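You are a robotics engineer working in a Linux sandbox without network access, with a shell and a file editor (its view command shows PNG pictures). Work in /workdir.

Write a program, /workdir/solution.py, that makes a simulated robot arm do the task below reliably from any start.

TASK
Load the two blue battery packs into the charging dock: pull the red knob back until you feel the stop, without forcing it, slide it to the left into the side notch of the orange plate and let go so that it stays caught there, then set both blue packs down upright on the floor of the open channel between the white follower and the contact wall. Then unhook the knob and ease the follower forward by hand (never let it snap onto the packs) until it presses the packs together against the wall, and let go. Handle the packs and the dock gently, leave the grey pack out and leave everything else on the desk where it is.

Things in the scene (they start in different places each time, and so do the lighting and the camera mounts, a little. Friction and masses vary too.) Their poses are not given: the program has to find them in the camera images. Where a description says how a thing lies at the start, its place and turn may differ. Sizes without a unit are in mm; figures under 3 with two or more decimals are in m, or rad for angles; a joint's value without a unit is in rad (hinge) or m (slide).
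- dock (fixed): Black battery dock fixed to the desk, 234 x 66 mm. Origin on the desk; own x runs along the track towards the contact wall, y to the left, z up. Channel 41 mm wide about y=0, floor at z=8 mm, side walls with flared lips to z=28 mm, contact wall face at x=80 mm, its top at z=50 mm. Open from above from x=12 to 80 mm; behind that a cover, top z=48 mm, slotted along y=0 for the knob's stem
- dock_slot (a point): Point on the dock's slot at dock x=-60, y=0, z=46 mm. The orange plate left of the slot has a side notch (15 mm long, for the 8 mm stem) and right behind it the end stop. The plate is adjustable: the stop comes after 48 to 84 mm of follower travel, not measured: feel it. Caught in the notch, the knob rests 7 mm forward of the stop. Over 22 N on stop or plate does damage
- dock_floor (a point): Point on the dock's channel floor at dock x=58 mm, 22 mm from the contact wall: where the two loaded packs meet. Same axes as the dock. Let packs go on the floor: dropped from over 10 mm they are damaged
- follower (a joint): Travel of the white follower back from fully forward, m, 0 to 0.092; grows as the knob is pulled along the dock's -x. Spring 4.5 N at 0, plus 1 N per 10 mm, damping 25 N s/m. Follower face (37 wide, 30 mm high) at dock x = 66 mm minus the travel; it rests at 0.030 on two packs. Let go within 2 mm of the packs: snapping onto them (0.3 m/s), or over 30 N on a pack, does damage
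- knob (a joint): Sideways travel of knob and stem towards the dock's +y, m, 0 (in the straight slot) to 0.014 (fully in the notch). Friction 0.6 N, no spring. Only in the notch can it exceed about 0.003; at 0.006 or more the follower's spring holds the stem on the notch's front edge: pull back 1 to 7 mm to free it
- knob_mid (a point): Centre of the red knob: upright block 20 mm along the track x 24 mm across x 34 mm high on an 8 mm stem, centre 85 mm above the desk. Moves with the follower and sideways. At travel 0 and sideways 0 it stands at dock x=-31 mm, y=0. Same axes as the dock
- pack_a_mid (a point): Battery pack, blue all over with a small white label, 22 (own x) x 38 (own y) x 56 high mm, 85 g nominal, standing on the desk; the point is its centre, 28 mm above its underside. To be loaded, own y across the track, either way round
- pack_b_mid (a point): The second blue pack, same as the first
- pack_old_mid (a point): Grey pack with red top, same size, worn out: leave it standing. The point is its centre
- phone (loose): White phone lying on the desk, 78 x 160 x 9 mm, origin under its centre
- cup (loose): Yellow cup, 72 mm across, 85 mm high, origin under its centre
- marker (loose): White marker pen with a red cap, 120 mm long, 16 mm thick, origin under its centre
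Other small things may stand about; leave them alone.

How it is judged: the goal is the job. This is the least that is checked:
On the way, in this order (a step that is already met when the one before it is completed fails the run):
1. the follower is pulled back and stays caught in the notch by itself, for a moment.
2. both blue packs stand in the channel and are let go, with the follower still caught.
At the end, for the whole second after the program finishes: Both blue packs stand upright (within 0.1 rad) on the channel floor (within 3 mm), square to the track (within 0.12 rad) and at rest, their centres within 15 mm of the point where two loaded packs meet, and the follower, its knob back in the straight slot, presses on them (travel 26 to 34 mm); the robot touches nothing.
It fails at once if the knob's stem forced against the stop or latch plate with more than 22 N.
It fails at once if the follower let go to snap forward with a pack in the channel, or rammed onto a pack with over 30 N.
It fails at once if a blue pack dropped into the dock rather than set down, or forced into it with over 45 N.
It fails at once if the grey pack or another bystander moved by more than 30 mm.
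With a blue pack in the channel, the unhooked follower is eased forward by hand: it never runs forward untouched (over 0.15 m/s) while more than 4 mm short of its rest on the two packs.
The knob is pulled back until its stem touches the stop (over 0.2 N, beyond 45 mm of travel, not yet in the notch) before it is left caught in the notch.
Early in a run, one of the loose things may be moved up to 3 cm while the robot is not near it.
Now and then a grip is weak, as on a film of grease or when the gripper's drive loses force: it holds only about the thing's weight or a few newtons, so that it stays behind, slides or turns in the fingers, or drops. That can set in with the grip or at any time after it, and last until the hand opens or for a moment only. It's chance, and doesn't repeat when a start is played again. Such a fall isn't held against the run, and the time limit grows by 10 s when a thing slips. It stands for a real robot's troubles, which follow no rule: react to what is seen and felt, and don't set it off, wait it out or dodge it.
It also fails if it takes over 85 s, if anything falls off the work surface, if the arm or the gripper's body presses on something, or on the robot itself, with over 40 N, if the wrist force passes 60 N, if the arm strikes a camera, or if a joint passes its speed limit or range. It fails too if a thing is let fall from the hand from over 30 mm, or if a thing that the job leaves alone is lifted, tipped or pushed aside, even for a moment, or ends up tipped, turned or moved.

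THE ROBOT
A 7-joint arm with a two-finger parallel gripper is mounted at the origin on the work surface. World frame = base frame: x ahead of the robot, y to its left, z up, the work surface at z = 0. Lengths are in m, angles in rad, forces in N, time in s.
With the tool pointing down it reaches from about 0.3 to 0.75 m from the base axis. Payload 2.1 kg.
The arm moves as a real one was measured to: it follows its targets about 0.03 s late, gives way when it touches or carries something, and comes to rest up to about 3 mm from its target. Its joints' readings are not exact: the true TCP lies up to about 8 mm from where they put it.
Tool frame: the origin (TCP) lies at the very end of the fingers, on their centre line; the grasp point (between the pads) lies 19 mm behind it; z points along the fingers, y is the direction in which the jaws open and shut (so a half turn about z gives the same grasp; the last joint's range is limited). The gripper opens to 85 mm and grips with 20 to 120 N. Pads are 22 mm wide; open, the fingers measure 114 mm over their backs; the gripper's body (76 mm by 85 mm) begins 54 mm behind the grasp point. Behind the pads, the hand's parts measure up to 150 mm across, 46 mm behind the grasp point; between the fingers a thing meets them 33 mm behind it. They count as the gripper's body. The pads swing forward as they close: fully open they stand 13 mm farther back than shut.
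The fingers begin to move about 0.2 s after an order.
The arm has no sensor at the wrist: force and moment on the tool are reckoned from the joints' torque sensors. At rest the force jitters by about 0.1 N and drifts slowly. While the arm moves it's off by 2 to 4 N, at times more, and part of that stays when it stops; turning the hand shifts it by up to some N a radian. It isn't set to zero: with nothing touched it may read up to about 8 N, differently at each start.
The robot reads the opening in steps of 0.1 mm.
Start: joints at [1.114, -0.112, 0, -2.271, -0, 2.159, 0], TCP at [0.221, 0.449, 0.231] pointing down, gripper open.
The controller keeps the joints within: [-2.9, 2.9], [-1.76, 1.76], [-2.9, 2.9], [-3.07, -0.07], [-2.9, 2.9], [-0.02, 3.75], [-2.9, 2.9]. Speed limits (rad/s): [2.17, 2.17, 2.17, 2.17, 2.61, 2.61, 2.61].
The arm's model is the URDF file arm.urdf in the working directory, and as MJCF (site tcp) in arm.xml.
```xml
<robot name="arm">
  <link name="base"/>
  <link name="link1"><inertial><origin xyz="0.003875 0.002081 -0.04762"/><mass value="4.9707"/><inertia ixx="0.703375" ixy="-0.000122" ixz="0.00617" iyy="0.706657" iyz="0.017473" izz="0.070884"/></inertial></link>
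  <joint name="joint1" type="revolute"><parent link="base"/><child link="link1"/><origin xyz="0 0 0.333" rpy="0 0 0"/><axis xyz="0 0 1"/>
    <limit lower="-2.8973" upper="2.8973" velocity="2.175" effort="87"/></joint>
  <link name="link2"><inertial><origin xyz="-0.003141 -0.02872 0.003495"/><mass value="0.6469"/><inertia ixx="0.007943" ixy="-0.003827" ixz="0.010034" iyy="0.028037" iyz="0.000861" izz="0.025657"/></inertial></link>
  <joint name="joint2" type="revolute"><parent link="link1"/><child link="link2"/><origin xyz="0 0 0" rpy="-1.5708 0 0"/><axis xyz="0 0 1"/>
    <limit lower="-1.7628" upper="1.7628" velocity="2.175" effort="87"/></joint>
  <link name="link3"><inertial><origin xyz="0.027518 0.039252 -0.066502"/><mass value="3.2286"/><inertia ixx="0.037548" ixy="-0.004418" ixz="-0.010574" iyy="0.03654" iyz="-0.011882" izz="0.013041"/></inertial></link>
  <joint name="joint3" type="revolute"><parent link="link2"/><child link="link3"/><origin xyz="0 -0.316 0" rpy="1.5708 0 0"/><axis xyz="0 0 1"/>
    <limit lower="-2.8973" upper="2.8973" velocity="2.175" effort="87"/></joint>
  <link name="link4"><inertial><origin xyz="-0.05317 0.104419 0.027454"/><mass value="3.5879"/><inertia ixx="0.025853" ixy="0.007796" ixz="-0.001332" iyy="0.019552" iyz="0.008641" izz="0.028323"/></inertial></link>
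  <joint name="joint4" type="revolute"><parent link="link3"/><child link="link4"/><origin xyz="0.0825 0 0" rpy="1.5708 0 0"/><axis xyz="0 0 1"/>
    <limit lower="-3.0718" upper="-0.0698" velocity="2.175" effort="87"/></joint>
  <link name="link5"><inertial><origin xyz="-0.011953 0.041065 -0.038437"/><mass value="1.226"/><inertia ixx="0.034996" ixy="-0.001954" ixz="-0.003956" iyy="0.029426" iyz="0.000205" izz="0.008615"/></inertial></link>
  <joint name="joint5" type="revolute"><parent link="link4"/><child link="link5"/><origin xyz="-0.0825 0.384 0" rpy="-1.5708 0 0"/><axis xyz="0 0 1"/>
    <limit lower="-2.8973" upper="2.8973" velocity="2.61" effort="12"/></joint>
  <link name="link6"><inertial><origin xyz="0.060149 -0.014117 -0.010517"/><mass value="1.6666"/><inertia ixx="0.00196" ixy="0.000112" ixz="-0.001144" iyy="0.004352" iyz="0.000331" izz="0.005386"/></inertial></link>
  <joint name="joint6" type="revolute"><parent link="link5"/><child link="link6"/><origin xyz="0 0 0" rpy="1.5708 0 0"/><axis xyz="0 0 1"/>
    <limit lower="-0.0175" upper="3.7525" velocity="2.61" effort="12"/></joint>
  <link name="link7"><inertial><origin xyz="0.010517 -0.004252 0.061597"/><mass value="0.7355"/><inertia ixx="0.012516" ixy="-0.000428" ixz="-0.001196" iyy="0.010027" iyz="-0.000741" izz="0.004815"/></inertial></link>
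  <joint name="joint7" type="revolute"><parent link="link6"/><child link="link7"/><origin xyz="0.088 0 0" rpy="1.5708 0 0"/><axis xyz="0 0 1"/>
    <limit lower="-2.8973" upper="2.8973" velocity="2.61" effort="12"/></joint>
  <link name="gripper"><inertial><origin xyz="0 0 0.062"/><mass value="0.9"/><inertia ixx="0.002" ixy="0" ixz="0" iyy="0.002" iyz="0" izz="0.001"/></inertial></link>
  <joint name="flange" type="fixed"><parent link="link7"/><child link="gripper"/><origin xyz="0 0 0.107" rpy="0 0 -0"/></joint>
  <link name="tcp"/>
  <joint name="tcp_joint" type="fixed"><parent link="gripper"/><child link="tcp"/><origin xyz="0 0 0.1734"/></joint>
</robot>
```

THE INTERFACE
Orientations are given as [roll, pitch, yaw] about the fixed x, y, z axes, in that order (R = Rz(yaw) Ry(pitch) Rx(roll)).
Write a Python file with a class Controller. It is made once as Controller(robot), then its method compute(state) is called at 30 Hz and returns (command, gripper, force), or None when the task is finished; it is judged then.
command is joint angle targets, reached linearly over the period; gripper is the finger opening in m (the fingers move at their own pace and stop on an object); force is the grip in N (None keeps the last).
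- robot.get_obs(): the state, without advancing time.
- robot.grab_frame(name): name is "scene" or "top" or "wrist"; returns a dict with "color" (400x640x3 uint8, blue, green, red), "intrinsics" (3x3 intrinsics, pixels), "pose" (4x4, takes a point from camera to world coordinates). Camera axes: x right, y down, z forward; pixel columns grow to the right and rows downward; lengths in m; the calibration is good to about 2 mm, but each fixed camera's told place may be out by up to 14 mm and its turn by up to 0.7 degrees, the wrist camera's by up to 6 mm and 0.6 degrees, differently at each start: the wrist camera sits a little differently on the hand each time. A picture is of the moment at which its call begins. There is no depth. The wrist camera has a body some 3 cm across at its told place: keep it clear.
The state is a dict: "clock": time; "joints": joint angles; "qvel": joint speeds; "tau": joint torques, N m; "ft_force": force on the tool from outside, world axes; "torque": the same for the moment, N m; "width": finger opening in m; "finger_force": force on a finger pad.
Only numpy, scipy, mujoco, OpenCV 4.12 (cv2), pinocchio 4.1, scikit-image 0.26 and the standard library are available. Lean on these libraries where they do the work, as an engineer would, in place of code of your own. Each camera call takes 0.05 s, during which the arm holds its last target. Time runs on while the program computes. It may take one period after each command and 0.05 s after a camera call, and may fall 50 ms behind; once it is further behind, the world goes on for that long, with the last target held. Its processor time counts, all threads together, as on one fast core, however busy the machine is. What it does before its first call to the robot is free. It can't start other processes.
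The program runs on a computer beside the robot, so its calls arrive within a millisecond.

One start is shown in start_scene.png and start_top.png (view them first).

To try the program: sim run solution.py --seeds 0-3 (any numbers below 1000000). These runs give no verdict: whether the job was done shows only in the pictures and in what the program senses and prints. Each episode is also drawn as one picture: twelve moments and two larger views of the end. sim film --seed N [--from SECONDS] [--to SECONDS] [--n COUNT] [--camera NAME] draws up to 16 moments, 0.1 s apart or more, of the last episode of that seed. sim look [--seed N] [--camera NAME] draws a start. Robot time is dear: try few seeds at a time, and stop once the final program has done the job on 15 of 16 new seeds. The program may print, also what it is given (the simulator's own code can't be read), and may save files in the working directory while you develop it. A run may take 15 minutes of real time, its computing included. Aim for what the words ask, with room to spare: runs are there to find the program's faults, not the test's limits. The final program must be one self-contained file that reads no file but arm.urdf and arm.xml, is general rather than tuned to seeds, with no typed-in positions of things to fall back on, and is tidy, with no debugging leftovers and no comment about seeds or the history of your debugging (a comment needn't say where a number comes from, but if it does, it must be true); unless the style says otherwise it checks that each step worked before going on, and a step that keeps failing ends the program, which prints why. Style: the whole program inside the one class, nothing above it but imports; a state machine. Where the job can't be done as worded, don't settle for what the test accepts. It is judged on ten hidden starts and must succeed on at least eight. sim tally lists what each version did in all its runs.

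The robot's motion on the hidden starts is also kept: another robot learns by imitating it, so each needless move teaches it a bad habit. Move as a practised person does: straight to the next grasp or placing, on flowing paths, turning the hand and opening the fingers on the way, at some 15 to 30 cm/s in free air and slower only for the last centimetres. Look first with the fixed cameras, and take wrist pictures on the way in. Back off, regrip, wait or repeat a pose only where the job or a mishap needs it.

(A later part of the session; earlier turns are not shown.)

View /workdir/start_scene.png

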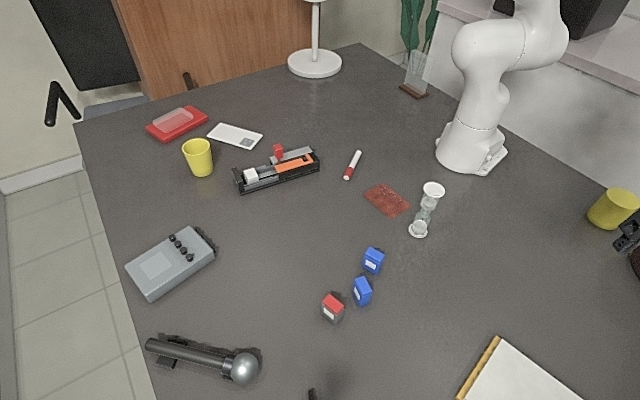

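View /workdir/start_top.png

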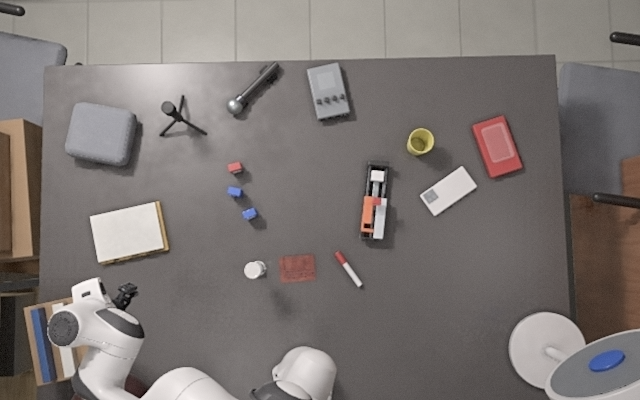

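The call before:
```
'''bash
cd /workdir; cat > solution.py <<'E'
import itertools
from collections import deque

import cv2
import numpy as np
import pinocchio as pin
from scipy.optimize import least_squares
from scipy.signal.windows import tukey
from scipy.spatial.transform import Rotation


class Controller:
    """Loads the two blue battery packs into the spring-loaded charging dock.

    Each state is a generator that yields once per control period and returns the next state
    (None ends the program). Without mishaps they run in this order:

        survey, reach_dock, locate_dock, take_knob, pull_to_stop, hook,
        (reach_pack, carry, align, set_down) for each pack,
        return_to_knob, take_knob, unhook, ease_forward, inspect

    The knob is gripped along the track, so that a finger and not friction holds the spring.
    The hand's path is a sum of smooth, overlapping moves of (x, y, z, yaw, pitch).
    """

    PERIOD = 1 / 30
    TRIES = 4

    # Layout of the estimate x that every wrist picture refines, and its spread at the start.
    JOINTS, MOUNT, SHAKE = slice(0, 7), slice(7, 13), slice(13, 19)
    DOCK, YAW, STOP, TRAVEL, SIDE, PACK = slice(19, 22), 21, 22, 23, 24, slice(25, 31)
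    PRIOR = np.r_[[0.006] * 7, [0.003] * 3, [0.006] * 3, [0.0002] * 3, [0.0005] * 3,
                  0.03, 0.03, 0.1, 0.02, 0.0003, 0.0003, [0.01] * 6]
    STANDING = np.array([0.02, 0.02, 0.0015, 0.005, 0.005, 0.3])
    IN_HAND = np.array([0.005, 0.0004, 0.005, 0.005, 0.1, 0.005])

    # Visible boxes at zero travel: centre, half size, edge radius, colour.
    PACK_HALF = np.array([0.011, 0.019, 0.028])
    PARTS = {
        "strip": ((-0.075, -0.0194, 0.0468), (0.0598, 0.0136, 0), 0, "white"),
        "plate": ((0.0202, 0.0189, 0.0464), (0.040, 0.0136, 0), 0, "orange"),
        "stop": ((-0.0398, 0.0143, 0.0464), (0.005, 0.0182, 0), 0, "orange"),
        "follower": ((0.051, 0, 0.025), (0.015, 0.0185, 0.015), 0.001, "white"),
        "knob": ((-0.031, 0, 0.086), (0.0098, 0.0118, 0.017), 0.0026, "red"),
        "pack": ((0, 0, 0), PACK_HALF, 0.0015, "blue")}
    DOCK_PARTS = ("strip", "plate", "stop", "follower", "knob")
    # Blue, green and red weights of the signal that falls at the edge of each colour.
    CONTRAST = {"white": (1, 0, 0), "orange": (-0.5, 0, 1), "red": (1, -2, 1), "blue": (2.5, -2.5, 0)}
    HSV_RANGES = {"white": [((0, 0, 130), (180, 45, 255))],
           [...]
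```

View /workdir/pics/m.png

```text
0 True [ 492.  -34. -302.   66.] [array([646., 117., 262.]), array([438., 193., 233.])] [4.8, 16.7, 1.9, 1.6] near 99 room 71 110ms
1 True [ 623. -114.  258.   72.] [array([480., 244., 266.]), array([568., 297., 515.])] [4.6, 17.3, 2.1, 2.4] near 104 room 59 87ms
2 True [ 474. -167. -262.   60.] [array([506., 157.,  70.]), array([570., 239., 774.])] [4.3, 17.1, 1.8, 2.0] near 102 room 65 83ms
3 True [ 537. -163.   58.   72.] [array([487., 165., -12.]), array([549., 222.,   3.])] [4.5, 17.0, 2.0, 2.1] near 68 room 38 99ms
4 True [ 606.  -27. -262.   78.] [array([629.,  56., -15.]), array([463., 210., 775.])] [3.6, 17.6, 2.0, 1.8] near 67 room 67 90ms
5 True [ 608.  -38. -102.   48.] [array([490., 111., -18.]), array([399., 331., -13.])] [4.6, 16.9, 1.8, 1.4] near 75 room 75 74ms
6 True [ 567. -123.  -62.   72.] [array([ 519.,  228., -780.]), array([ 696.,   96., -791.])] [3.3, 17.0, 1.8, 2.2] near 69 room 77 93ms
7 True [ 573. -131. -262.   84.] [array([ 473.,   43., -135.]), array([590., 250., 471.])] [5.3, 17.7, 1.0, 1.5] near 95 room 66 88ms
8 True [576. -14. 178.  48.] [array([ 404.,  181., -580.]), array([ 551.,  132., -302.])] [3.1, 17.5, 1.6, 1.6] near 100 room 49 65ms
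9 True [532. -66. 178.  48.] [array([ 473.,   88., -789.]), array([637., 226.,   4.])] [4.4, 15.7, 1.7, 2.0] near 152 room 52 92ms
10 True [ 574.  -29. -222.   60.] [array([ 637.,   89., -645.])] [4.3, 17.1, 2.7, 1.9] near 140 room 52 88ms
11 True [ 616. -112. -302.   84.] [array([457.,  18., -87.]), array([403., 224.,   2.])] [3.9, 17.4, 1.6, 1.1] near 90 room 70 88ms
12 True [ 629. -136. -262.   78.] [array([ 638.,  113., -680.]), array([581., 181., 120.])] [4.4, 17.0, 1.8, 1.5] near 89 room 78 48ms
13 True [ 598.  -84. -182.   78.] [array([ 562.,   31., -538.]), array([536., 148., 251.])] [4.3, 16.6, 2.0, 1.7] near 114 room 66 43ms
14 True [ 637. -118.  218.   66.] [array([ 537.,  122., -211.]), array([559., 314., 127.])] [4.6, 17.2, 1.7, 1.7] near 75 room 71 34ms
15 True [ 650.   15. -302.   66.] [array([572., 156., 267.]), array([643., 192.,  87.])] [4.5, 16.3, 1.8, 1.8] near 80 room 66 33ms
16 True [ 491. -186.  -22.   48.] [array([421.,  70., 166.]), array([ 546.,  224., -786.])] [4.2, 17.0, 1.2, 1.4] near 92 room 64 33ms
17 True [ 599. -138. -102.   72.] [array([ 555.,   96., -241.]), array([690.,  72.,  -8.])] [4.3, 15.9, 1.7, 1.8] near 114 room 77 31ms
18 True [ 560. -145. -302.   66.] [array([529.,  82.,  -4.]), array([656.,  93.,  -3.])] [4.2, 16.9, 1.3, 1.6] near 128 room 49 40ms
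19 True [ 559.  -34. -302.   60.] [array([ 569.,   84., -529.]), array([497., 276., 267.])] [3.5, 16.2, 2.0, 1.8] near 73 room 79 33ms
20 True [510. -71.  98.  72.] [array([ 567.,   47., -588.]), array([563., 146., 545.])] [3.7, 17.5, 1.4, 1.4] near 99 room 74 45ms
21 True [ 605.    4. -262.   84.] [array([589., 151.,  -7.])] [4.6, 17.7, 2.8, 2.4] near 140 room 85 43ms
22 True [ 542. -103.  138.   48.] [array([398., 174.,  87.]), array([ 534.,  221., -210.])] [5.1, 17.4, 1.3, 1.4] near 121 room 48 47ms
23 True [ 557. -181. -302.   78.] [array([673., 212., 231.]), array([ 600.,  330., -908.])] [4.6, 16.9, 1.9, 1.9] near 139 room 79 44ms
24 True [ 505. -181.   18.   72.] [array([425., 213., 164.]), array([ 595.,   93., -270.])] [4.3, 17.1, 2.1, 2.2] near 109 room 64 47ms
25 True [ 498. -209.  -22.   54.] [array([468., 102.,  -1.]), array([502., 202.,  54.])] [4.4, 16.3, 1.8, 1.9] near 77 room 89 45ms
26 True [602. -36. 138.  66.] [array([524., 181., 267.]), array([700., 164., -12.])] [3.1, 17.4, 2.1, 2.2] near 78 room 63 50ms
27 True [ 651.  -34. -142.   60.] [array([412., 185.,  -1.]), array([601., 233., 544.])] [4.6, 17.1, 1.6, 2.1] near 80 room 50 48ms
28 True [ 526.   -8. -382.   72.] [array([515., 255., 258.]), array([ 444.,  338., -595.])] [4.6, 16.5, 1.8, 1.7] near 109 room 77 47ms
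29 True [ 529. -138. -142.   48.] [array([470., 156., 778.]), array([533., 114., 508.])] [4.8, 17.0, 1.7, 1.8] near 75 room 61 48ms
30 True [578. -62. 138.  60.] [array([498., 199., 266.]), array([423., 223., 563.])] [4.5, 17.5, 1.7, 1.7] near 79 room 58 35ms
31 True [593. -47. -22.  78.] [array([ 483.,  116., -351.]), array([403., 205., 304.])] [3.7, 17.9, 1.6, 1.1] near 96 room 52 54ms
32 True [ 588.  -80. -102.   78.] [array([602., 166., 114.]), array([471., 260.,   0.])] [4.4, 16.9, 2.2, 2.1] near 122 room 42 44ms
33 True [ 518. -120. -182.   54.] [array([ 516.,   37., -818.]), array([420., 298., 548.])] [4.5, 17.3, 2.4, 1.4] near 137 room 64 46ms
34 True [489. -93.  98.  66.] [array([479.,  66., 262.]), array([497., 187., 250.])] [4.4, 16.0, 1.6, 1.8] near 75 room 71 49ms
35 True [488. -97. 338.  78.] [array([ 543.,  124., -749.]), array([464., 171., 563.])] [4.1, 17.2, 1.9, 1.4] near 78 room 73 50ms
36 True [ 538.  -78. -102.   60.] [array([529.,  57., 176.]), array([ 455.,  194., -707.])] [4.8, 17.9, 1.9, 1.6] near 118 room 62 48ms
37 True [ 539. -205.  178.   54.] [array([528., 224.,   3.]), array([339., 239., -20.])] [4.6, 15.9, 1.8, 1.5] near 94 room 67 41ms
38 True [ 519. -194.   58.   66.] [array([ 531.,  132., -252.]), array([467., 327., 296.])] [4.4, 17.4, 1.8, 1.6] near 106 room 57 45ms
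39 True [ 489. -124. -102.   78.] [array([414., 200., 265.]), array([ 539.,  305., -271.])] [4.4, 16.6, 1.9, 2.1] near 152 room 49 44ms
40 True [ 478. -148. -222.   72.] [array([659., 204., 534.]), array([ 421.,  251., -338.])] [4.3, 16.5, 2.3, 2.3] near 175 room 88 45ms
41 True [572. -87. 218.  60.] [array([553., 150., 591.]), array([574.,  67., -21.])] [4.7, 16.9, 1.8, 2.0] near 86 room 60 51ms
42 True [ 621. -124.  138.   48.] [array([519., 100.,  71.]), array([679., 126., 124.])] [4.6, 17.6, 1.5, 1.8] near 162 room 56 51ms
43 True [ 555. -169.  218.   66.] [array([483.,  44., -98.]), array([ 593.,  238., -735.])] [4.6, 17.1, 1.4, 1.8] near 128 room 61 47ms
44 True [ 614. -178.  298.   72.] [array([438., 117., 513.])] [4.6, 17.4, 1.8, 2.8] near 162 room 89 49ms
45 True [ 575. -134.  258.   60.] [array([533., 131., 548.]), array([552., 343., 253.])] [4.2, 17.3, 1.7, 2.4] near 78 room 54 65ms
46 True [ 622. -210.   98.   66.] [array([ 403.,  197., -154.]), array([682., 172., 246.])] [3.9, 17.1, 1.4, 1.8] near 134 room 57 82ms
47 True [ 513.   36. -262.   66.] [array([483., 243., 256.]), array([546., 301.,   6.])] [4.9, 16.7, 1.9, 1.9] near 86 room 70 71ms
48 True [ 503. -108.  138.   72.] [array([ 492.,   -4., -521.]), array([683., 182., 248.])] [4.5, 16.9, 1.5, 2.1] near 109 room 80 79ms
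49 True [484. -68.  98.  66.] [array([  448.,   288., -1039.]), array([ 649.,   63., -524.])] [4.8, 16.5, 2.1, 2.1] near 164 room 38 75ms
50 True [534. -69. 338.  66.] [array([533., 262., -14.]), array([ 419.,  165., -122.])] [3.9, 17.7, 1.3, 1.2] near 88 room 49 64ms
51 True [ 551. -229. -222.   66.] [array([587., 251., -14.]), array([ 365.,  279., -635.])] [4.9, 16.0, 2.2, 1.7] near 130 room 71 88ms
52 True [ 622. -157. -342.   60.] [array([432., 350., -11.]), array([ 439.,  179., -180.])] [3.9, 16.7, 1.4, 1.5] near 94 room 69 76ms
53 True [ 648. -115.  298.   84.] [array([525., 199.,  89.]), array([610., 186., 547.])] [4.3, 16.9, 1.9, 2.1] near 85 room 35 65ms
54 True [567. -20.  58.  78.] [array([ 431.,  176., -643.]), array([564., 119., 573.])] [3.7, 17.8, 1.6, 1.6] near 74 room 52 90ms
55 True [ 543.  -21. -182.   48.] [array([415., 328.,  12.]), array([ 561.,  209., -811.])] [4.2, 16.7, 2.4, 2.5] near 81 room 68 75ms
56 True [ 634. -153.  178.   66.] [array([444., 169., 735.]), array([560., 234., -40.])] [4.2, 16.9, 2.2, 2.3] near 105 room 70 103ms
57 True [ 524.  -21. -102.   54.] [array([ 491.,  321., -179.]), array([507., 100., 543.])] [4.3, 17.2, 2.0, 2.2] near 78 room 47 89ms
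58 True [ 469. -137. -182.   66.] [array([595.,  60., 763.]), array([564., 304., 785.])] [3.3, 17.0, 2.3, 1.9] near 105 room 75 93ms
59 True [ 495.  -80. -102.   54.] [array([ 476.,  256., -180.]), array([538., 222., -94.])] [4.9, 17.8, 1.9, 1.9] near 53 room 41 78ms
True [ 480.  -42. -262.   72.] [array([624., 107.,  28.]), array([411., 182.,  28.])]
```

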